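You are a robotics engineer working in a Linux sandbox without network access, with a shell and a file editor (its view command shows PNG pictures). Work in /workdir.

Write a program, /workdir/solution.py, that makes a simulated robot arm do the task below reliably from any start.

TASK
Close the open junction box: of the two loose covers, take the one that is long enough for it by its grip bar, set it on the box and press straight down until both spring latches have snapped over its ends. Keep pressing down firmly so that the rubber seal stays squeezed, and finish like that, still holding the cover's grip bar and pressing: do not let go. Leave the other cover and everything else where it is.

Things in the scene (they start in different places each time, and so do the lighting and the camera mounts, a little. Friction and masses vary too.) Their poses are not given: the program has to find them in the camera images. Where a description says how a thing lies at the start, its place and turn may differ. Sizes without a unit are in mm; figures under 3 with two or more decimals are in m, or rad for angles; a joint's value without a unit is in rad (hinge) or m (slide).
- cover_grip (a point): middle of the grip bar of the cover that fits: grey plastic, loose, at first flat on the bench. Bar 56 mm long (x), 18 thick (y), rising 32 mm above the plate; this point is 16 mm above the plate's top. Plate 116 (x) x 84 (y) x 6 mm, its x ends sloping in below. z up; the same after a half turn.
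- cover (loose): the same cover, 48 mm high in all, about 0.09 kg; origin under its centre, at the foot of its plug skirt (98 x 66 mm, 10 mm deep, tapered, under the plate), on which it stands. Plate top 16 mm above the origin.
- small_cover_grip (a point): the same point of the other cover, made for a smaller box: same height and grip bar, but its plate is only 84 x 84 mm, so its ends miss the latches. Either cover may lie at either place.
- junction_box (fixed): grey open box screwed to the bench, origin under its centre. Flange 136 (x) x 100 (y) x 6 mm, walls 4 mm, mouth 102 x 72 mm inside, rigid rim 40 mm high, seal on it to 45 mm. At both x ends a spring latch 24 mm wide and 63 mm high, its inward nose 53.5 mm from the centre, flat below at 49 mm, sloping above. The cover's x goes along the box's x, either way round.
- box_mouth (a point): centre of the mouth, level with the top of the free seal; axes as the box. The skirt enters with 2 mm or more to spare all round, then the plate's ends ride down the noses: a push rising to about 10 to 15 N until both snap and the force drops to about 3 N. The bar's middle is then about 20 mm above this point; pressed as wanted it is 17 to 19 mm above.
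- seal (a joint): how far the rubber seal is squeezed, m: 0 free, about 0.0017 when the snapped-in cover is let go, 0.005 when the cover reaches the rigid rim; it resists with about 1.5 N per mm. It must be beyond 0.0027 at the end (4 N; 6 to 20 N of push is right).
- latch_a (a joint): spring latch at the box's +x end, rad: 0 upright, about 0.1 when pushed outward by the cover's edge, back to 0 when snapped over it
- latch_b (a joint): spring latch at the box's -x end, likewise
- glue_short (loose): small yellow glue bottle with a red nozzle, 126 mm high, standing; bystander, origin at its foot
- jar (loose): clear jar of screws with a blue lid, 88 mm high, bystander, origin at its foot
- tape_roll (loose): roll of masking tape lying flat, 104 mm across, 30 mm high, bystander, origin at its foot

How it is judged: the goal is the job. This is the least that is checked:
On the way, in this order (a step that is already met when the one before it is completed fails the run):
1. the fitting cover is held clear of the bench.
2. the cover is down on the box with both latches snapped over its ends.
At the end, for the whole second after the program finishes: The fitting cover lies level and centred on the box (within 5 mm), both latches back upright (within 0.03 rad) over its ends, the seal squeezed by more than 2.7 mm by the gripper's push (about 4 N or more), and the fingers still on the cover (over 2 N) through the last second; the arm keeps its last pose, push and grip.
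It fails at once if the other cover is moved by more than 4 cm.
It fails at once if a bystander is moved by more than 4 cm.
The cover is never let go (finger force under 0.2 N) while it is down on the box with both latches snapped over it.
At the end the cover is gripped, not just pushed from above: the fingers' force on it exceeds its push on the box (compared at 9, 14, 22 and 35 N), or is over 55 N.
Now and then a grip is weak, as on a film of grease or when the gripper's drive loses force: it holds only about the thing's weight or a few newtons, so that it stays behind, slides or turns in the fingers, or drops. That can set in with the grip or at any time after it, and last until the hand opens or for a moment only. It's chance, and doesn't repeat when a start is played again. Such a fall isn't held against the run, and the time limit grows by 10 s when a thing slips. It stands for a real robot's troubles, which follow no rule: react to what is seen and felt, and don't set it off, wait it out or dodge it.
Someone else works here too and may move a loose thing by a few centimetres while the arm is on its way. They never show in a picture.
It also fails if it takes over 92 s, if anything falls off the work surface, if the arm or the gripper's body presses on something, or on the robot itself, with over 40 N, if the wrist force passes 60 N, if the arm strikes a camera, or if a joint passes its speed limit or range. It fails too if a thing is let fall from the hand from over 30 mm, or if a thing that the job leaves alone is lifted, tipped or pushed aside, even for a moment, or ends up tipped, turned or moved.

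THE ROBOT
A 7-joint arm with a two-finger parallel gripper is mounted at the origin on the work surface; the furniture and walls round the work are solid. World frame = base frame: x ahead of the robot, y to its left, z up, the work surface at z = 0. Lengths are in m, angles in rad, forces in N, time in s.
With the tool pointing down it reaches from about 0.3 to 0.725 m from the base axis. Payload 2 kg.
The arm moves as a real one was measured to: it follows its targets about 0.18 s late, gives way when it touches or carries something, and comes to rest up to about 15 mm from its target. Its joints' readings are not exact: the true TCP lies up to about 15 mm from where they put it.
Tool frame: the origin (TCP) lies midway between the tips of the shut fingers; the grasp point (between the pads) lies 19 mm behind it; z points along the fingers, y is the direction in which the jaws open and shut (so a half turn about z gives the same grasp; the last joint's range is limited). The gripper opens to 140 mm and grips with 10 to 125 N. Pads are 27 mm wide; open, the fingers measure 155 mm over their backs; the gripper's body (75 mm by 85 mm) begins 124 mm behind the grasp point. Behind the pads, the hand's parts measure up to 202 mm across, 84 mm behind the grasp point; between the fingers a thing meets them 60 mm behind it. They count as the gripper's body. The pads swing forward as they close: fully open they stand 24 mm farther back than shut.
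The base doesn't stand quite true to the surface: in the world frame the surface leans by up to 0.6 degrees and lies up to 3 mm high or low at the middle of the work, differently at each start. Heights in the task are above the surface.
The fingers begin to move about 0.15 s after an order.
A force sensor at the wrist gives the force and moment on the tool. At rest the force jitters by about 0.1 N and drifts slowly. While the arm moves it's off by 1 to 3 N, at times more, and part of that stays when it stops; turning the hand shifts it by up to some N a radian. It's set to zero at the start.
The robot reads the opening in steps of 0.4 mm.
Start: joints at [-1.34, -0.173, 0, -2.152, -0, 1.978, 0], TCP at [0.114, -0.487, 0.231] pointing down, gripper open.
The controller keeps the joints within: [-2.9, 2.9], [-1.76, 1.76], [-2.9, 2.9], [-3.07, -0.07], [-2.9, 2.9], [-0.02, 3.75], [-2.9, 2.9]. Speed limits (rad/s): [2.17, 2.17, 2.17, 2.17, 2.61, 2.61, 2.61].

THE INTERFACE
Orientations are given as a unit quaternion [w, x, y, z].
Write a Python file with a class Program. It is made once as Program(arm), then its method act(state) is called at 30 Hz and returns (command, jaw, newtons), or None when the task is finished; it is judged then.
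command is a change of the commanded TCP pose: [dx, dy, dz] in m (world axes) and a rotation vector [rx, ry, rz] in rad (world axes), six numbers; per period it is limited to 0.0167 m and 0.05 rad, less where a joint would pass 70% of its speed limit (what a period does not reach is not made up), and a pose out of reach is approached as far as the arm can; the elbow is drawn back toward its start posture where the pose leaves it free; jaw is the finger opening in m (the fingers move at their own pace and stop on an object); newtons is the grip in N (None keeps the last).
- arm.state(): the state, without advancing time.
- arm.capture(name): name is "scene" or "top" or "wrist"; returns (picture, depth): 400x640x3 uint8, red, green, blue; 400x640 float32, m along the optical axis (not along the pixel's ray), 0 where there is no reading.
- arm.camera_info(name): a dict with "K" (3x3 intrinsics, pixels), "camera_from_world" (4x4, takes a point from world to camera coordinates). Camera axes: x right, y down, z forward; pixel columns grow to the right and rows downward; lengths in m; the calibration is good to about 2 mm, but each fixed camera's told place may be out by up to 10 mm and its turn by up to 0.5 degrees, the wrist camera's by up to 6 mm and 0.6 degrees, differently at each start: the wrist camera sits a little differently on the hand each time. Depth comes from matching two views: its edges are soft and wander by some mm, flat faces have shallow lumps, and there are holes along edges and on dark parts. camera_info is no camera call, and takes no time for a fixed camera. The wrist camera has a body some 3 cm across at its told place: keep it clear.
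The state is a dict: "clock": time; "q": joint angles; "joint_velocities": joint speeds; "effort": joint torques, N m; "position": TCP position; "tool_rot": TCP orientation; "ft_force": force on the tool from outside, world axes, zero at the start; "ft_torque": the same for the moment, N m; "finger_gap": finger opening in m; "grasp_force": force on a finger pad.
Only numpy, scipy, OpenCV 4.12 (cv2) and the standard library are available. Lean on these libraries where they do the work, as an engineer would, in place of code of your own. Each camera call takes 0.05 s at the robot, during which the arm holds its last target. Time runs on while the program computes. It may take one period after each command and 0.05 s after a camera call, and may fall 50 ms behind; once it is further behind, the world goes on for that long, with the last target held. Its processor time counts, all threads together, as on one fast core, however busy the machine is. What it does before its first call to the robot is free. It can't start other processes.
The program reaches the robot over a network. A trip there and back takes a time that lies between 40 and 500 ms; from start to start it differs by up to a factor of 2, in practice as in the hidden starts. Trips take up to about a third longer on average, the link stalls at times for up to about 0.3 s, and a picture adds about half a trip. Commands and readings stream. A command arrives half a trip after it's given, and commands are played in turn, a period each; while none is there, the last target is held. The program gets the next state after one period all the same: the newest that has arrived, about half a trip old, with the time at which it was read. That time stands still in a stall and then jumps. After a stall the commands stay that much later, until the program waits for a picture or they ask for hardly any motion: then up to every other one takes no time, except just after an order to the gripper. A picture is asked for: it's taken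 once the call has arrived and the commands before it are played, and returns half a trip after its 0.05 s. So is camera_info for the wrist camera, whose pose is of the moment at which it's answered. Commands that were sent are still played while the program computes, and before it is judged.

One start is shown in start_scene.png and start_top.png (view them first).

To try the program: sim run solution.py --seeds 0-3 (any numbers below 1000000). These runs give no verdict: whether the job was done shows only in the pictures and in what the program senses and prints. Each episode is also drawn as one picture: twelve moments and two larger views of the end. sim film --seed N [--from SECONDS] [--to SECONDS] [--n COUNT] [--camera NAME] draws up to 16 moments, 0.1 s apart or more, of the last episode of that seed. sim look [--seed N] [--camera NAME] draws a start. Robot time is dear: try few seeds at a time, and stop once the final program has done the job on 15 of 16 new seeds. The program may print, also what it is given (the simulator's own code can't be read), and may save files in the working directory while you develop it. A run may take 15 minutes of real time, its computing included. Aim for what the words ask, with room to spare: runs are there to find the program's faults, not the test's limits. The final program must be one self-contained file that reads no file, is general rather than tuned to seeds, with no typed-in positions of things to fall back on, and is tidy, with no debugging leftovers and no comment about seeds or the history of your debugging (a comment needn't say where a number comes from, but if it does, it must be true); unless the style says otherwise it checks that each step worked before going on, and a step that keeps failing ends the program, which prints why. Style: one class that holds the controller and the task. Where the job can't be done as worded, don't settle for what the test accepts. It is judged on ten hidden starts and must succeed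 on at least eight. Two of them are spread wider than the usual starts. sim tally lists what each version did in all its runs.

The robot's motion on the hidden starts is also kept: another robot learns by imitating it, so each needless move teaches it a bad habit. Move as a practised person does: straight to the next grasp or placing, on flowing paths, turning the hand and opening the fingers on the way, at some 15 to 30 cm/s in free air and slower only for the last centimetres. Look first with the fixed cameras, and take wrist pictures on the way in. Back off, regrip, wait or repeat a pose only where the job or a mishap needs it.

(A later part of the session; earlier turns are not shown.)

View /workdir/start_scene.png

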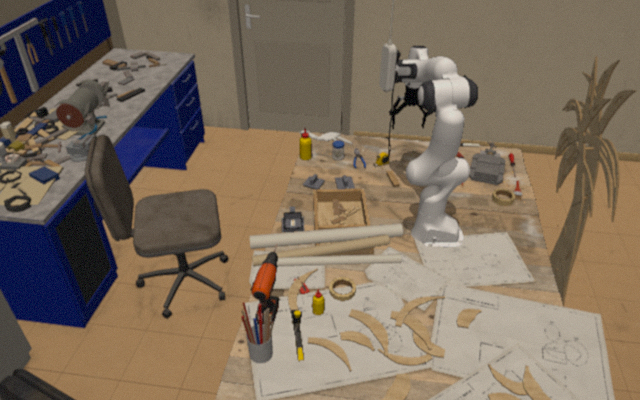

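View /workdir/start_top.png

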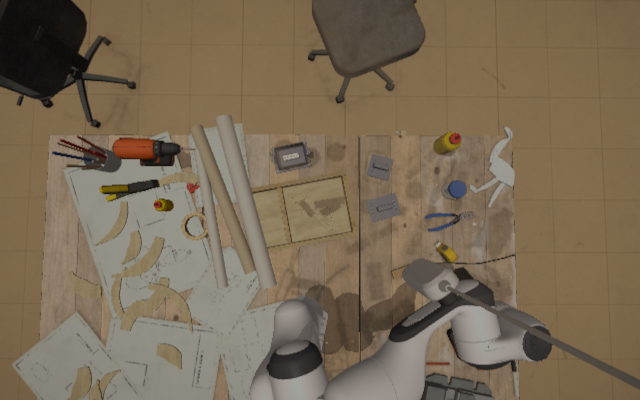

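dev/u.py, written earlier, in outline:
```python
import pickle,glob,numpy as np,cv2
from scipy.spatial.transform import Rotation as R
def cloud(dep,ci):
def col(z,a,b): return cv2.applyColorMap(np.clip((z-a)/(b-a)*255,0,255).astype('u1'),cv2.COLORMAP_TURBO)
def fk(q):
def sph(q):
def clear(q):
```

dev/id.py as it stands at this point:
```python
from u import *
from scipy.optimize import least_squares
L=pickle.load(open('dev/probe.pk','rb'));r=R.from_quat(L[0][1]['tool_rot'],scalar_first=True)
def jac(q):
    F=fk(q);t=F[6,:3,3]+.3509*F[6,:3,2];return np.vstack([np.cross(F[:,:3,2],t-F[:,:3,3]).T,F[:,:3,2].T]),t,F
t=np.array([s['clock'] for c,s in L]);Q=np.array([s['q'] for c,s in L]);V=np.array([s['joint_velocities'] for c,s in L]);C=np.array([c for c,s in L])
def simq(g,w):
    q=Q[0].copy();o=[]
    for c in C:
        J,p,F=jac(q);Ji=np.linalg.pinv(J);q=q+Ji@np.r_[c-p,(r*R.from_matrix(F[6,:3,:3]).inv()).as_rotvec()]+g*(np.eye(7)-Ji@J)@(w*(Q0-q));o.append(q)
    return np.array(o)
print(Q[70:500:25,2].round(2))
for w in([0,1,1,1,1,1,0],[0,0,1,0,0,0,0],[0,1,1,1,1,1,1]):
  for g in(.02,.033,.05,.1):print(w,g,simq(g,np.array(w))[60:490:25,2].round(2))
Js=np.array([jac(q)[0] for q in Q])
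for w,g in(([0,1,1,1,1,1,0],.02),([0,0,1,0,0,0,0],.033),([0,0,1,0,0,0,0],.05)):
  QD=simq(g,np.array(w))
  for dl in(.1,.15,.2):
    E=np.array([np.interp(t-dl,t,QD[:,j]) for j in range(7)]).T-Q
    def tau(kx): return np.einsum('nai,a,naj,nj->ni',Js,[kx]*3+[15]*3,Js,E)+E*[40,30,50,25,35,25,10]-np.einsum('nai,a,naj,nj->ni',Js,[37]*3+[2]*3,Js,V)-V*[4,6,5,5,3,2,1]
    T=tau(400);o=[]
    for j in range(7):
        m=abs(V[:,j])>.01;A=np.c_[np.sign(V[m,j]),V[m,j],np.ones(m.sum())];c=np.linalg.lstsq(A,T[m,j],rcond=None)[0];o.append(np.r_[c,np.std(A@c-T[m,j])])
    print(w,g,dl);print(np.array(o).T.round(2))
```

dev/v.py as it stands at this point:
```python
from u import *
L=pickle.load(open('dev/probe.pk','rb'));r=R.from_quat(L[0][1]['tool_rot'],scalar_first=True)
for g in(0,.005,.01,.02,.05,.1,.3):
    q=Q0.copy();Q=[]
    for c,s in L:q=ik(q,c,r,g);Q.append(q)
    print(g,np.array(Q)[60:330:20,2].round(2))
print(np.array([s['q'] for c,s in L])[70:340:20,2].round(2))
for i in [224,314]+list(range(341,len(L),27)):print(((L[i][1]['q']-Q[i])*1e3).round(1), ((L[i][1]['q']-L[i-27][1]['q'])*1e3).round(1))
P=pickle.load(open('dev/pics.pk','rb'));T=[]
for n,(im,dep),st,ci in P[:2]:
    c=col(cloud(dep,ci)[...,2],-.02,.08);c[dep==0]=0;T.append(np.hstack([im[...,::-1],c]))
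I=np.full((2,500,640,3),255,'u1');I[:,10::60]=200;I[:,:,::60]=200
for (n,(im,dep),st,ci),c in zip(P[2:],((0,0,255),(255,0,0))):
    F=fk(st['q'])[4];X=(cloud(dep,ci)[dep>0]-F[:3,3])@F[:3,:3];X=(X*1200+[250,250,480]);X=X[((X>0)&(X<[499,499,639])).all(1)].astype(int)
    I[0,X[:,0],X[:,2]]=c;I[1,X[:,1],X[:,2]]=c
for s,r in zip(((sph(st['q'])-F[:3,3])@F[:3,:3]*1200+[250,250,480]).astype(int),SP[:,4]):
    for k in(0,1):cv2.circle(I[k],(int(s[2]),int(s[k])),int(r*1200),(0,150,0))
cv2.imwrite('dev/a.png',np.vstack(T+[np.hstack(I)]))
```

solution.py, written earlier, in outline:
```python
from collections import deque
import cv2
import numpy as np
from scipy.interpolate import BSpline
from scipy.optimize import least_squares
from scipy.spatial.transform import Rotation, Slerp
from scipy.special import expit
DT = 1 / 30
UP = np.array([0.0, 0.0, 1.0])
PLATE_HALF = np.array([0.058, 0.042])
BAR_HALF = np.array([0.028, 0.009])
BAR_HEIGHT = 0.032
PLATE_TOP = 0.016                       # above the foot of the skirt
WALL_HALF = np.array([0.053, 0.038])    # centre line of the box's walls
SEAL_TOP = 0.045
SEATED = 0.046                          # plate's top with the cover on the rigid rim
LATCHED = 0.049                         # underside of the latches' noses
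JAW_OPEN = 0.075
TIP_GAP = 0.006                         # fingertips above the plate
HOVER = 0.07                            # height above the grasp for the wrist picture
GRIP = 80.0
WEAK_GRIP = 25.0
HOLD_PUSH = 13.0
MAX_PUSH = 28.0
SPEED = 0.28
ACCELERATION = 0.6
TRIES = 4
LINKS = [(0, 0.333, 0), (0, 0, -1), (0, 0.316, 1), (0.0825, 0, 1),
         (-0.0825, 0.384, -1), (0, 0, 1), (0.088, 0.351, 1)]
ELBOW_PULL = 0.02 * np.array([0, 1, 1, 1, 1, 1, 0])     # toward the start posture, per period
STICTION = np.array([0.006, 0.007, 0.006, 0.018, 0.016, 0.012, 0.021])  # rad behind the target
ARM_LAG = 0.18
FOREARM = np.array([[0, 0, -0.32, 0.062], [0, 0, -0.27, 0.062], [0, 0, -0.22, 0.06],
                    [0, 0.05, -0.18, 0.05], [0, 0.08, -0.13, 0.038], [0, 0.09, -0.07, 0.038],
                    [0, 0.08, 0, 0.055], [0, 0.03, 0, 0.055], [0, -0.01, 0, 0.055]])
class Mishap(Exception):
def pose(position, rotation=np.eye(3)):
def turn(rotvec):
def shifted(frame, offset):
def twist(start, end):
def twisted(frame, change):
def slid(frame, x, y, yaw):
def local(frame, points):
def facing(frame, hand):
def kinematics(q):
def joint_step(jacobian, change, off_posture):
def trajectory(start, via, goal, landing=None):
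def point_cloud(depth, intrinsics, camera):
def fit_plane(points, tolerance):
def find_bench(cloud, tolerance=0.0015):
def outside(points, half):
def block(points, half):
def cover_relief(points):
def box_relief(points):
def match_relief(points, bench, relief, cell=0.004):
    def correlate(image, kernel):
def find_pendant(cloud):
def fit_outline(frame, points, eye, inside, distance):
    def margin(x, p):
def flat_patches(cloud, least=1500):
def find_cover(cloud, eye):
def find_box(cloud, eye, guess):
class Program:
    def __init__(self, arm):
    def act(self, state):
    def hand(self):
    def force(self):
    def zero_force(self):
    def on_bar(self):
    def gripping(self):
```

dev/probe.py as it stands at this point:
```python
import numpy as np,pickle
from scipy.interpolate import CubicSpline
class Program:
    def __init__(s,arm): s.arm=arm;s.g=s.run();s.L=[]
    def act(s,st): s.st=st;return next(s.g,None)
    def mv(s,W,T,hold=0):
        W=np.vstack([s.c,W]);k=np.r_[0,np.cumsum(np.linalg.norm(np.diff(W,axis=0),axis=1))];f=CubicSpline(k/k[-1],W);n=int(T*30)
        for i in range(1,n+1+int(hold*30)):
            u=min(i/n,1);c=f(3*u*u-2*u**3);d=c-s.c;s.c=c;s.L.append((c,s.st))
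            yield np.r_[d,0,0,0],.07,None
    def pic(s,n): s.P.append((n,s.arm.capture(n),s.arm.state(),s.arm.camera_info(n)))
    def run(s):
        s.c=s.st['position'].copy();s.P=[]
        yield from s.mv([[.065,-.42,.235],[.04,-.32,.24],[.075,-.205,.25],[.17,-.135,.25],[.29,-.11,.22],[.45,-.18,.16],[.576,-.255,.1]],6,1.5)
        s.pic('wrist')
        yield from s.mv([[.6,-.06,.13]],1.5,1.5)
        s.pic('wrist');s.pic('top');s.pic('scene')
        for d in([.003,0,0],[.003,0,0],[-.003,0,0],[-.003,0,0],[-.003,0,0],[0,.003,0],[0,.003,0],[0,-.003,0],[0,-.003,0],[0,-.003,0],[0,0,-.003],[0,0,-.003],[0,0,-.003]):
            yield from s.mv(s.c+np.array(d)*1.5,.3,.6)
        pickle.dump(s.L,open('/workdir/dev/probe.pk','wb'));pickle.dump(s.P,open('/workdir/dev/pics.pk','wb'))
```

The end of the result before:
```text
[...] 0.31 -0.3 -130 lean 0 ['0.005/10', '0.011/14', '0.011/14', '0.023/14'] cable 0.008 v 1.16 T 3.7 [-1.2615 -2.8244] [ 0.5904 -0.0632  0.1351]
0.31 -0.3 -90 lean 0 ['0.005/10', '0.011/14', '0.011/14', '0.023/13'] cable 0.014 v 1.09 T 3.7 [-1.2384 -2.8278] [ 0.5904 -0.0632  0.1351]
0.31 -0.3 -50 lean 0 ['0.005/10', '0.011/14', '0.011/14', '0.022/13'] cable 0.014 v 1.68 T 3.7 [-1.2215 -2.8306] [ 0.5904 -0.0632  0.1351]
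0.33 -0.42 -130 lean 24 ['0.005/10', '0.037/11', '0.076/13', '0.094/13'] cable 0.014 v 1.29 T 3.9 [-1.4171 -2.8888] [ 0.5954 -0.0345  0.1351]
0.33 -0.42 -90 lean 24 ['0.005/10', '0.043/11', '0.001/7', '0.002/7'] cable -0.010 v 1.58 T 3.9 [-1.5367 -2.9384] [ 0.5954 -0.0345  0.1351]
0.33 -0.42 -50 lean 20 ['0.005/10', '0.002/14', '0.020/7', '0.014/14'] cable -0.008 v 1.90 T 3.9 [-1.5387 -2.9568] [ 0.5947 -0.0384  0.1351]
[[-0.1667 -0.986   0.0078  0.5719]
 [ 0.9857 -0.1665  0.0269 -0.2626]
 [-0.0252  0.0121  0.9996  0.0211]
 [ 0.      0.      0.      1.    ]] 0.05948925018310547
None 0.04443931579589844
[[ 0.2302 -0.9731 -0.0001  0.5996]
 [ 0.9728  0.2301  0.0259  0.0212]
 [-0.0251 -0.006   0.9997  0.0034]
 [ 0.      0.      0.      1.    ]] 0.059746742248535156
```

```bash
cd /workdir; cat > dev/probe.py <<'E'
import numpy as np,pickle
from scipy.interpolate import CubicSpline
from scipy.spatial.transform import Rotation as R
class Program:
    def __init__(s,arm): s.arm=arm;s.g=s.run();s.L=[]
    def act(s,st): s.st=st;return next(s.g,None)
    def mv(s,W,T,hold=0,rv=(0,0,0)):
        W=np.vstack([s.c,W]);k=np.r_[0,np.cumsum(np.linalg.norm(np.diff(W,axis=0),axis=1))];f=CubicSpline(k/k[-1],W);n=int(T*30);w0=0
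        for i in range(1,n+1+int(hold*30)):
            u=min(i/n,1);w=3*u*u-2*u**3;c=f(w);d=c-s.c;s.c=c;dr=np.array(rv)*(w-w0);w0=w;s.r=R.from_rotvec(dr)*s.r;s.L.append((c,s.st,s.r.as_matrix()))
            yield np.r_[d,dr],.07,None
    def run(s):
        s.c=s.st['position'].copy();s.r=R.from_quat(s.st['tool_rot'],scalar_first=True)
        yield from s.mv([[.065,-.42,.235],[.04,-.32,.24],[.075,-.205,.25],[.17,-.135,.25],[.29,-.11,.22],[.45,-.15,.17]],4,3)
        yield from s.mv([[.45,-.16,.17]],1,3,(-.3,0,0))
        yield from s.mv([[.65,-.15,.16]],1.5,3,(0,0,0))
        yield from s.mv([[.65,-.16,.16]],1,3,(.3,0,0))
        yield from s.mv([[.65,-.15,.16]],1.5,3,(0,0,-.9))
        pickle.dump(s.L,open('/workdir/dev/probe2.pk','wb'))
E
sim run dev/probe.py --seeds 0
cat > dev/id.py <<'E'
import sys;sys.path.insert(0,'.')
from u import *
import solution as S
from scipy.optimize import least_squares
L1=pickle.load(open('dev/probe.pk','rb'))[:400];r=R.from_quat(L1[0][1]['tool_rot'],scalar_first=True).as_matrix();L1=[(c,s,r) for c,s in L1];L2=pickle.load(open('dev/probe2.pk','rb'))
def simq(L,w):
    q=Q0.copy();o=[];f=q.copy()
    for c,s,r in L:
        F,J=S.kinematics(q);p=w*(Q0-q);q=q+p+np.linalg.pinv(J)@(S.twist(F[6],S.pose(c,r))-J@p);f=f+(q-f)/6;o.append(f)
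    return np.array(o)[:-5],np.array([l[1]['q'] for l in L])[5:]
def res(w): return np.concatenate([np.subtract(*simq(L,w))[:,[0,2,4]].ravel() for L in(L1,L2)])
print(np.std(res(S.ELBOW_PULL)))
f=least_squares(res,S.ELBOW_PULL+1e-3,diff_step=1e-3,max_nfev=15);print(f.x,np.std(f.fun))
a,b=simq(L2,f.x);print(np.c_[a,b][::20].round(2))
E
python3 dev/id.py
```

```text
seed 0: ran (25.4 s)
  peaks (forces smoothed over 0.04 s; joint_speed as a share of its limit): {'wrist_N': 0.95, 'joint_speed': 0.42}
seed 0 drawn, picture: /workdir/pics/film_15_0.png
1 run
0.04173623242807935
[ 0.0004 -0.0171  0.0252 -0.0945  0.0358  0.1287  0.0013] 0.015954013045874335
[[-1.34 -0.17 -0.   -2.15 -0.    1.98 -0.   -1.34 -0.17  0.   -2.15  0.    1.98  0.  ]
 [-1.36 -0.28 -0.02 -2.25 -0.01  1.98 -0.03 -1.35 -0.22 -0.01 -2.2   0.    1.98 -0.  ]
 [-1.4  -0.66 -0.04 -2.55 -0.03  1.89 -0.08 -1.39 -0.56 -0.04 -2.48 -0.01  1.89 -0.05]
 [-1.29 -1.18  0.12 -2.77  0.11  1.59  0.09 -1.34 -1.12  0.09 -2.73  0.07  1.59  0.02]
 [-1.01 -1.05  0.42 -2.71  0.36  1.7   0.5  -1.03 -1.15  0.41 -2.75  0.35  1.66  0.45]
 [-0.94 -0.55  0.57 -2.51  0.31  2.02  0.76 -0.93 -0.63  0.56 -2.58  0.34  2.02  0.72]
 [-0.88 -0.26  0.54 -2.35  0.15  2.13  0.9  -0.89 -0.28  0.54 -2.38  0.17  2.13  0.88]
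 [-0.77 -0.22  0.43 -2.34  0.11  2.14  0.94 -0.77 -0.24  0.43 -2.36  0.13  2.14  0.91]
 [-0.68 -0.21  0.35 -2.34  0.08  2.14  0.95 -0.68 -0.24  0.35 -2.36  0.1   2.14  0.93]
 [-0.61 -0.21  0.28 -2.34  0.06  2.14  0.97 -0.61 -0.23  0.28 -2.36  0.08  2.14  0.94]
 [-0.55 -0.2   0.22 -2.34  0.05  2.14  0.98 -0.55 -0.23  0.22 -2.36  0.07  2.14  0.96]
 [-0.5  -0.21  0.2  -2.36 -0.    2.16  1.03 -0.51 -0.22  0.19 -2.36  0.03  2.15  0.99]
 [-0.47 -0.25  0.28 -2.42 -0.25  2.22  1.29 -0.45 -0.22  0.26 -2.39 -0.24  2.2   1.27]
 [-0.43 -0.25  0.25 -2.43 -0.3   2.22  1.34 -0.43 -0.22  0.25 -2.4  -0.28  2.2   1.31]
 [-0.39 -0.25  0.22 -2.43 -0.31  2.22  1.34 -0.39 -0.22  0.22 -2.4  -0.29  2.2   1.32]
 [-0.37 -0.25  0.2  -2.43 -0.31  2.22  1.35 -0.37 -0.22  0.19 -2.4  -0.3   2.2   1.33]
 [-0.35 -0.24  0.18 -2.43 -0.32  2.21  1.35 -0.35 -0.22  0.17 -2.4  -0.3   2.2   1.33]
 [-0.33 -0.2   0.17 -2.38 -0.33  2.21  1.37 -0.33 -0.22  0.16 -2.4  -0.31  2.2   1.34]
 [-0.28  0.12  0.17 -2.01 -0.38  2.13  1.43 -0.28  0.02  0.16 -2.14 -0.35  2.19  1.4 ]
 [-0.19  0.34  0.12 -1.72 -0.38  2.05  1.43 -0.2   0.31  0.12 -1.76 -0.36  2.08  1.41]
 [-0.15  0.35  0.06 -1.7  -0.37  2.05  1.42 -0.16  0.33  0.07 -1.74 -0.36  2.07  1.41]
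 [-0.11  0.35  0.02 -1.7  -0.35  2.05  1.41 -0.12  0.33  0.03 -1.74 -0.36  2.07  1.41]
 [-0.09  0.35 -0.   -1.7  -0.34  2.06  1.41 -0.1   0.33  0.01 -1.74 -0.36  2.07  1.41]
 [-0.07  0.35 -0.03 -1.7  -0.33  2.06  1.4  -0.08  0.33 -0.02 -1.74 -0.35  2.07  1.41]
 [-0.12  0.36 -0.03 -1.68 -0.21  2.05  1.29 -0.08  0.33 -0.04 -1.73 -0.28  2.07  1.38]
 [-0.23  0.39 -0.01 -1.61 -0.01  2.    1.11 -0.21  0.36 -0.03 -1.65 -0.03  2.02  1.14]
 [-0.24  0.39 -0.01 -1.6   0.    1.99  1.1  -0.21  0.37 -0.02 -1.64 -0.02  2.02  1.13]
 [-0.24  0.39 -0.   -1.6  -0.    1.99  1.1  -0.22  0.37 -0.02 -1.64 -0.02  2.02  1.13]
 [-0.24  0.39 -0.   -1.6  -0.    1.99  1.1  -0.22  0.37 -0.02 -1.64 -0.02  2.02  1.13]
 [-0.24  0.39 -0.   -1.6  -0.    1.99  1.1  -0.22  0.37 -0.02 -1.64 -0.02  2.02  1.13]
 [-0.22  0.39 -0.02 -1.6   0.01  1.99  1.25 -0.22  0.37 -0.02 -1.64 -0.02  2.02  1.2 ]
 [-0.17  0.39 -0.07 -1.61  0.03  2.    1.78 -0.19  0.37 -0.05 -1.64  0.01  2.02  1.72]
 [-0.16  0.39 -0.08 -1.61  0.03  2.    1.99 -0.17  0.37 -0.07 -1.64  0.01  2.02  1.98]
 [-0.17  0.39 -0.06 -1.61  0.02  2.    2.   -0.17  0.37 -0.07 -1.64  0.01  2.02  1.99]
 [-0.18  0.39 -0.05 -1.61  0.02  2.    2.   -0.17  0.37 -0.06 -1.64  0.01  2.02  1.99]
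 [-0.19  0.39 -0.04 -1.61  0.01  2.    2.   -0.18  0.37 -0.05 -1.64  0.01  2.02  1.99]]
```

```bash
cd /workdir; python3 - <<'E'
s=open('dev/id.py').read().split('print(np.std')[0]
s+='''
for g in(lambda x:[0,0,x[0],0,x[1],0,0],lambda x:[0,x[0],x[0],x[0],x[1],x[1],0],lambda x:[0,x[1],x[0],x[1],x[0],x[1],0]):
    f=least_squares(lambda x:res(np.array(g(x))),[.02,.02],diff_step=1e-3,max_nfev=15);print(g(f.x.round(4)),np.std(f.fun))
'''
open('dev/id.py','w').write(s)
E
python3 dev/id.py
```

```text
[0, 0, np.float64(0.0269), 0, np.float64(0.043), 0, 0] 0.03305206782796629
[0, np.float64(0.0228), np.float64(0.0228), np.float64(0.0228), np.float64(0.0296), np.float64(0.0296), 0] 0.020457620295014384
[0, np.float64(0.0387), np.float64(0.0208), np.float64(0.0387), np.float64(0.0208), np.float64(0.0387), 0] 0.018308641953346423
```

```bash
cd /workdir; sed -i 's/^ELBOW_PULL = .*/ELBOW_PULL = np.array([0, 0.038, 0.021, 0.038, 0.021, 0.038, 0])    # to start posture, per period/' solution.py
python3 - <<'E'
s=open('dev/path.py').read().split('for f in')[0]
s+='''
p=S.Program(Arm(pickle.load(open('dev/g0.pkl','rb'))));p.survey()
for x,y in[(.6,-.25),(.6,-.32),(.61,-.37),(.48,-.37),(.46,-.41),(.356,-.34),(.39,-.37)]:
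  for yaw in(-125,-90,-55):
    print(x,y,yaw,end=' ')
    for sw in(0,.6):
      for lean in np.radians([0,8,16,24]):
        p.cover=S.pose([x,y,.016],S.turn([0,0,np.radians(yaw)]));g=p.cover@S.pose([0,0,.008],S.turn([0,-lean,0])@S.turn([np.pi,0,0]));h=S.shifted(g,[0,0,S.HOVER]);T1=S.trajectory(p.home,p.detour(h),h)
        T1=[S.twisted(t,np.r_[0,0,0,0,0,sw*np.sin(np.pi*i/len(T1))**2]) for i,t in enumerate(T1)]
        q=p.posture.copy();c=[];vm=0
        for t in T1+[h]*20+S.trajectory(h,[],g,.04):
            F,J=S.kinematics(q);dq=S.joint_step(J,S.twist(F[6],t),q-p.posture);q=q+dq;vm=max(vm,abs(dq).max()*30);c.append(clear(q))
        print('%3d/%-2d v%.1f'%(min(c[50:])[0]*1e3,min(c[50:])[1],vm),end=' ')
      print('|',end='')
    print()
'''
open('dev/path2.py','w').write(s)
E
python3 dev/path2.py
```

```text
0.6 -0.25 -125   5/5  v1.3  10/6  v1.7   9/4  v6.2 119/16 v2.7 | 10/5  v1.2  12/6  v1.8  89/17 v14.0 111/17 v2.5 |
0.6 -0.25 -90  16/5  v1.1  26/5  v1.3  28/5  v2.3 120/17 v4.3 | 21/5  v1.1  29/5  v1.4  25/5  v3.2  96/17 v2.9 |
0.6 -0.25 -55  26/5  v1.1  38/5  v1.1  43/5  v1.5  31/5  v3.9 | 22/17 v1.0  35/17 v1.1  47/5  v1.7  28/7  v5.9 |
0.6 -0.32 -125 -24/5  v1.2 -15/5  v1.5 -10/6  v3.3 116/16 v3.1 |-17/5  v1.1 -11/5  v1.5 -13/6  v5.5 107/17 v2.8 |
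0.6 -0.32 -90 -13/5  v1.1  -4/5  v1.2   0/5  v1.8 116/17 v7.6 | -7/5  v1.0   2/5  v1.2   1/5  v2.1  93/17 v4.3 |
0.6 -0.32 -55  -3/5  v1.1   6/5  v1.1  11/5  v1.2  -1/7  v2.8 |  3/5  v1.1  12/5  v1.1  17/7  v1.4   5/7  v3.1 |
0.61 -0.37 -125 -41/5  v1.2 -30/6  v1.4 -22/6  v2.6 114/16 v3.5 |-33/5  v1.1 -24/5  v1.4 -24/6  v3.1 102/17 v3.2 |
0.61 -0.37 -90 -30/5  v1.1 -21/5  v1.1 -18/5  v1.6 -40/5  v19.1 |-22/5  v1.1 -14/5  v1.1 -14/5  v1.8  88/17 v7.7 |
0.61 -0.37 -55 -19/5  v1.1 -16/5  v1.1 -13/5  v1.2 -22/7  v2.2 |-12/5  v1.1  -7/5  v1.1  -2/5  v1.2 -11/7  v2.4 |
0.48 -0.37 -125 -56/7  v1.2 -42/7  v1.2 -30/7  v1.8 124/16 v3.4 |-53/7  v1.1 -41/7  v1.2 -35/7  v2.7 117/17 v2.7 |
0.48 -0.37 -90 -49/7  v1.1 -30/7  v1.1 -18/7  v1.2 -12/7  v2.6 |-46/7  v1.1 -28/7  v1.1 -19/7  v1.5  96/7  v3.4 |
0.48 -0.37 -55 -42/7  v1.1 -32/7  v1.1 -23/7  v1.2 -28/7  v1.4 |-40/7  v1.1 -30/7  v1.1 -23/7  v1.2 -29/7  v1.8 |
0.46 -0.41 -125 -60/7  v1.2 -60/7  v1.2 -53/7  v1.6 121/16 v3.1 |-60/7  v1.1 -60/7  v1.1 -55/7  v2.0 113/17 v2.8 |
0.46 -0.41 -90 -60/7  v1.1 -54/7  v1.1 -43/7  v1.2 -38/7  v2.0 |-60/7  v1.1 -53/7  v1.1 -44/7  v1.3  48/7  v18.3 |
0.46 -0.41 -55 -60/7  v1.1 -56/7  v1.1 -43/7  v1.2 -38/7  v1.3 |-60/7  v1.1 -55/7  v1.1 -42/7  v1.2 -37/7  v1.5 |
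0.356 -0.34 -125  -9/7  v1.2  -2/7  v1.3   3/7  v1.3  86/13 v1.6 | -9/7  v1.1  -2/7  v1.1   1/7  v1.2  89/13 v1.4 |
0.356 -0.34 -90  -8/7  v1.1  15/7  v1.1  30/7  v1.2  37/7  v1.4 | -8/7  v1.1  15/7  v1.1  30/7  v1.2  36/7  v1.4 |
0.356 -0.34 -55  -8/7  v1.1  20/14 v1.1  17/14 v1.2  38/14 v1.8 | -8/7  v1.1  20/14 v1.1  15/14 v1.2  33/14 v1.4 |
0.39 -0.37 -125 -45/7  v1.2 -36/7  v1.2 -27/7  v1.3 111/13 v2.5 |-45/7  v1.1 -36/7  v1.1 -29/7  v1.4 112/13 v1.8 |
0.39 -0.37 -90 -44/7  v1.1 -21/7  v1.1  -7/7  v1.2  -1/7  v1.4 |-43/7  v1.1 -21/7  v1.1  -7/7  v1.2  -6/7  v1.4 |
0.39 -0.37 -55 -42/7  v1.1 -13/7  v1.1   8/7  v1.2   9/7  v1.5 |-42/7  v1.1 -13/7  v1.1   8/7  v1.2   9/7  v1.7 |
```

```bash
cd /workdir; python3 - <<'E'
s=open('dev/path.py').read().split('for f in')[0]
s+='''
for x,y in[(.6,-.25),(.6,-.32),(.61,-.37),(.51,-.3),(.48,-.365),(.46,-.41),(.42,-.31),(.356,-.34),(.39,-.36),(.39,-.40)]:
  for yaw in(-130,-90,-60):
    print('%.2f %.2f %4d'%(x,y,yaw),end=' ')
    for lean in np.radians([0,8,16,24,32,40]):
        cover=S.pose([x,y,.016],S.turn([0,0,np.radians(yaw)]));g=cover@S.pose([0,0,.008],S.turn([0,-lean,0])@S.turn([np.pi,0,0]))
        q=Q0.copy();q[0]=-.5;q[6]=.8;q[1]=.2
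        for i in range(10):
            F,J=S.kinematics(q);q=q+np.linalg.pinv(J*[1,1,0,1,1,1,1])@S.twist(F[6],g)
        c0=clear(q)
        for i in range(60):
            F,J=S.kinematics(q);q=q+S.joint_step(J,S.twist(F[6],g),10*(q-Q0))
        print('%4d %3d/%-2d q3 %5.2f|'%(c0[0]*1e3,clear(q)[0]*1e3,clear(q)[1],q[2]),end=' ')
    print()
'''
open('dev/path3.py','w').write(s)
E
python3 dev/path3.py
```

```text
0.60 -0.25 -130   46  46/4  q3 -0.00|   47  52/4  q3 -0.05|   51  62/4  q3 -0.10|   59  77/4  q3 -0.14|   76  98/4  q3 -0.19|  104 127/4  q3 -0.24| 
0.60 -0.25  -90   46  46/4  q3 -0.00|   58  62/4  q3 -0.05|   66  76/4  q3 -0.10|   74  87/4  q3 -0.13|   81  99/4  q3 -0.16|   90 114/4  q3 -0.19| 
0.60 -0.25  -60   46  46/4  q3 -0.00|   63  66/4  q3 -0.03|   74  80/4  q3 -0.08|   78  88/4  q3 -0.12|   82  86/4  q3 -0.06|   86  84/4  q3  0.03| 
0.60 -0.32 -130   21  21/4  q3  0.00|   22  27/4  q3 -0.05|   26  37/4  q3 -0.10|   35  53/4  q3 -0.15|   55  76/4  q3 -0.20|   86 106/4  q3 -0.25| 
0.60 -0.32  -90   21  21/4  q3  0.00|   35  39/4  q3 -0.05|   44  53/4  q3 -0.10|   51  65/4  q3 -0.14|   57  76/4  q3 -0.17|   64  87/4  q3 -0.20| 
0.60 -0.32  -60   21  21/4  q3  0.00|   37  41/5  q3 -0.03|   42  52/5  q3 -0.08|   42  59/5  q3 -0.15|   43  51/5  q3 -0.09|   54  48/5  q3  0.07| 
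0.61 -0.37 -130   -1  -1/4  q3 -0.00|    2   6/4  q3 -0.06|   10  20/4  q3 -0.11|   27  41/4  q3 -0.16|   55  69/4  q3 -0.22|   95 105/4  q3 -0.27| 
0.61 -0.37  -90   -1  -1/4  q3 -0.00|   13  17/4  q3 -0.05|   24  33/4  q3 -0.10|   32  47/4  q3 -0.15|   38  59/4  q3 -0.19|   45  70/4  q3 -0.21| 
0.61 -0.37  -60   -1  -1/4  q3 -0.00|   19  21/4  q3 -0.03|   22  32/5  q3 -0.07|   21  41/5  q3 -0.15|   18  36/5  q3 -0.16|   26  19/5  q3  0.06| 
0.51 -0.30 -130   15  15/7  q3 -0.00|   36  40/5  q3 -0.04|   56  64/5  q3 -0.08|   56  68/4  q3 -0.13|   56  76/4  q3 -0.17|   62  90/4  q3 -0.22| 
0.51 -0.30  -90   15  15/7  q3 -0.00|   32  34/7  q3 -0.04|   47  51/7  q3 -0.07|   63  68/7  q3 -0.09|   82  88/7  q3 -0.09|   90  97/4  q3 -0.10| 
0.51 -0.30  -60   15  15/7  q3 -0.00|   25  26/7  q3 -0.02|   30  34/7  q3 -0.06|   27  31/7  q3 -0.08|   30  28/7  q3  0.06|  383 268/0  q3 -44.49| 
0.48 -0.36 -130  -27 -27/7  q3  0.00|   -4   0/7  q3 -0.04|   17  26/5  q3 -0.09|   38  52/5  q3 -0.13|   40  57/4  q3 -0.17|   40  66/4  q3 -0.22| 
0.48 -0.36  -90  -27 -27/7  q3 -0.00|  -11  -8/7  q3 -0.04|    3   8/7  q3 -0.07|   16  21/7  q3 -0.09|   33  37/7  q3 -0.07|   56  60/7  q3 -0.07| 
0.48 -0.36  -60  -27 -27/7  q3 -0.00|  -17 -16/7  q3 -0.02|   -9  -5/7  q3 -0.06|  -13  -7/7  q3 -0.12|  -17 -21/7  q3  0.12|   76  63/4  q3  0.14| 
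0.46 -0.41 -130  -54 -54/7  q3  0.00|  -32 -28/7  q3 -0.05|  -10   0/5  q3 -0.09|   10  25/5  q3 -0.13|   32  46/4  q3 -0.18|   27  51/4  q3 -0.22| 
0.46 -0.41  -90  -54 -54/7  q3  0.00|  -40 -37/7  q3 -0.04|  -27 -21/7  q3 -0.08|  -16  -9/7  q3 -0.09|   -1   3/7  q3 -0.07|   21  23/7  q3 -0.05| 
0.46 -0.41  -60  -54 -54/7  q3 -0.00|  -46 -45/7  q3 -0.02|  -35 -31/7  q3 -0.05|  -34 -25/7  q3 -0.18|  -43 -45/7  q3  0.17|  -34 -41/7  q3  0.38| 
0.42 -0.31 -130   -3  -3/7  q3  0.00|   11  12/7  q3 -0.03|   29  31/7  q3 -0.05|   51  56/7  q3 -0.08|   74  85/5  q3 -0.13|   71  87/4  q3 -0.17| 
0.42 -0.31  -90   -3  -3/7  q3 -0.00|   17  18/7  q3 -0.02|   32  32/7  q3 -0.03|   44  44/7  q3 -0.02|   59  59/7  q3 -0.01|   80  80/7  q3 -0.02| 
0.42 -0.31  -60   -3  -3/7  q3 -0.00|   19  19/7  q3 -0.01|   33  33/7  q3 -0.02|   29  29/7  q3 -0.01|   28  28/7  q3  0.07|   45  45/7  q3  0.08| 
0.36 -0.34 -130   -7  -7/7  q3 -0.00|    1   1/7  q3 -0.01|    9  10/7  q3 -0.03|   21  23/7  q3 -0.05|   40  45/7  q3 -0.09|   65  74/7  q3 -0.13| 
0.36 -0.34  -90   -7  -7/7  q3 -0.00|   17  17/7  q3 -0.01|   31  31/7  q3 -0.01|   38  38/7  q3 -0.00|   46  46/7  q3  0.00|   59  59/7  q3  0.01| 
0.36 -0.34  -60   -7  -7/7  q3 -0.00|   23  23/7  q3 -0.00|   44  44/7  q3  0.01|   41  41/7  q3  0.00|   31  31/7  q3  0.01|  187 119/6  q3 -2.10| 
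0.39 -0.36 -130  -32 -32/7  q3 -0.00|  -20 -19/7  q3 -0.03|   -5  -3/7  q3 -0.05|   14  19/7  q3 -0.08|   38  46/7  q3 -0.12|   61  76/4  q3 -0.17| 
0.39 -0.36  -90  -32 -32/7  q3 -0.00|   -9  -8/7  q3 -0.02|    6   7/7  q3 -0.03|   15  16/7  q3 -0.02|   26  26/7  q3 -0.00|   43  42/7  q3  0.01| 
0.39 -0.36  -60  -32 -32/7  q3  0.00|   -4  -4/7  q3 -0.01|   15  15/7  q3 -0.03|   14  14/7  q3 -0.03|  -41 407/0  q3 -2.82|   71  55/1  q3  6.81| 
0.39 -0.40 -130  -60 -60/7  q3  0.00|  -46 -44/7  q3 -0.03|  -30 -26/7  q3 -0.07|   -9  -2/7  q3 -0.10|   17  27/7  q3 -0.14|   39  58/5  q3 -0.18| 
0.39 -0.40  -90  -60 -60/7  q3  0.00|  -35 -35/7  q3 -0.02|  -19 -18/7  q3 -0.05|  -10  -9/7  q3 -0.04|   -1  -1/7  q3 -0.00|   14  14/7  q3  0.02| 
0.39 -0.40  -60  -60 -60/7  q3 -0.00|  -31 -31/7  q3 -0.01|   -9  -9/7  q3 -0.04|   -4  -3/7  q3 -0.12|  116 107/11 q3  0.30|  391  42/4  q3 -35.73|
```

```bash
cd /workdir; python3 - <<'E'
s=open('dev/probe.py').read().split("        yield from s.mv([[.45,-.16")[0]
s+='''        for r,a in((.50,-.55),(.56,-.48),(.62,-.44),(.70,-.42)):
            P=lambda a:[[r*np.cos(a),r*np.sin(a),.085]]
            yield from s.mv(P(a),1.5,1);a0=a;n=len(s.L)
            for c in s.mv(P(a-.33),8):
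                yield c
                if s.st['effort'][0]<-2.5:break
            for l in s.L[-16::3]:print('Q',r,l[1]['q'].round(4).tolist(),l[1]['position'].round(3),l[1]['effort'][:4].round(1))
            yield from s.mv(P(a0),1)
'''
open('dev/probe3.py','w').write(s)
E
sim run dev/probe3.py --seeds 0 > dev/o.txt; head -3 dev/o.txt; cat > dev/v.py <<'E'
from u import *
for l in open('dev/o.txt'):
    if 'Q ' in l:
        q=eval(l[l.index('['):l.index(']')+1]);print(clear(np.array(q)),q[2],l[l.index(']')+1:].strip())
E
python3 dev/v.py
```

```text
seed 0: ran (46.75 s)
  peaks (forces smoothed over 0.04 s; joint_speed as a share of its limit): {'wrist_N': 2.03, 'joint_speed': 0.42}
  printed:
(np.float64(0.005), np.int64(8)) -0.0605 [ 0.325 -0.374  0.086] [ -1.1 -27.9  -0.6  21.5]
(np.float64(0.005), np.int64(8)) -0.0605 [ 0.324 -0.374  0.086] [ -1.1 -27.9  -0.5  21.5]
(np.float64(0.005), np.int64(8)) -0.0605 [ 0.323 -0.375  0.086] [ -1.1 -27.8  -0.5  21.5]
(np.float64(0.004), np.int64(8)) -0.0605 [ 0.322 -0.376  0.086] [ -1.  -27.8  -0.3  21.6]
(np.float64(0.004), np.int64(8)) -0.0605 [ 0.322 -0.377  0.086] [ -1.1 -27.9  -0.2  21.6]
(np.float64(0.003), np.int64(8)) -0.0605 [ 0.321 -0.377  0.086] [ -1.1 -27.8   0.   21.6]
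(np.float64(-0.006), np.int64(7)) -0.0285 [ 0.442 -0.335  0.085] [ -1.1 -33.3  -1.1  21.6]
(np.float64(-0.007), np.int64(7)) -0.0299 [ 0.44  -0.337  0.085] [ -1.1 -33.4  -1.1  21.7]
(np.float64(-0.009), np.int64(7)) -0.0312 [ 0.438 -0.34   0.085] [ -1.1 -33.3  -1.1  21.6]
(np.float64(-0.01), np.int64(7)) -0.0325 [ 0.436 -0.343  0.085] [ -1.1 -33.4  -1.1  21.7]
(np.float64(-0.012), np.int64(7)) -0.0338 [ 0.434 -0.346  0.085] [ -1.1 -33.3  -1.2  21.7]
(np.float64(-0.013), np.int64(7)) -0.0344 [ 0.432 -0.347  0.085] [ -2.3 -33.3  -2.1  21.7]
(np.float64(-0.008), np.int64(7)) -0.0249 [ 0.506 -0.349  0.085] [ -1.2 -39.   -1.   22. ]
(np.float64(-0.01), np.int64(7)) -0.0258 [ 0.504 -0.352  0.085] [ -1.2 -39.   -1.1  21.9]
(np.float64(-0.012), np.int64(7)) -0.0267 [ 0.501 -0.355  0.085] [ -1.2 -39.   -1.   22. ]
(np.float64(-0.014), np.int64(7)) -0.0276 [ 0.499 -0.358  0.085] [ -1.2 -39.   -1.   22. ]
(np.float64(-0.016), np.int64(7)) -0.0284 [ 0.497 -0.362  0.085] [ -1.2 -39.   -1.1  22.1]
(np.float64(-0.018), np.int64(7)) -0.0294 [ 0.495 -0.364  0.085] [ -2.2 -39.   -1.6  22.1]
(np.float64(-0.014), np.int64(5)) -0.0194 [ 0.566 -0.403  0.086] [ -1.2 -46.5  -0.7  22.7]
(np.float64(-0.016), np.int64(5)) -0.0197 [ 0.563 -0.406  0.086] [ -1.2 -46.5  -0.7  22.6]
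(np.float64(-0.019), np.int64(5)) -0.0201 [ 0.561 -0.41   0.086] [ -1.2 -46.4  -0.8  22.7]
(np.float64(-0.02), np.int64(5)) -0.0204 [ 0.558 -0.413  0.086] [ -1.3 -46.4  -0.8  22.8]
(np.float64(-0.021), np.int64(5)) -0.0206 [ 0.557 -0.415  0.086] [ -1.2 -46.4  -0.8  22.9]
(np.float64(-0.024), np.int64(5)) -0.0214 [ 0.553 -0.419  0.086] [ -1.9 -46.4  -0.7  22.9]
```

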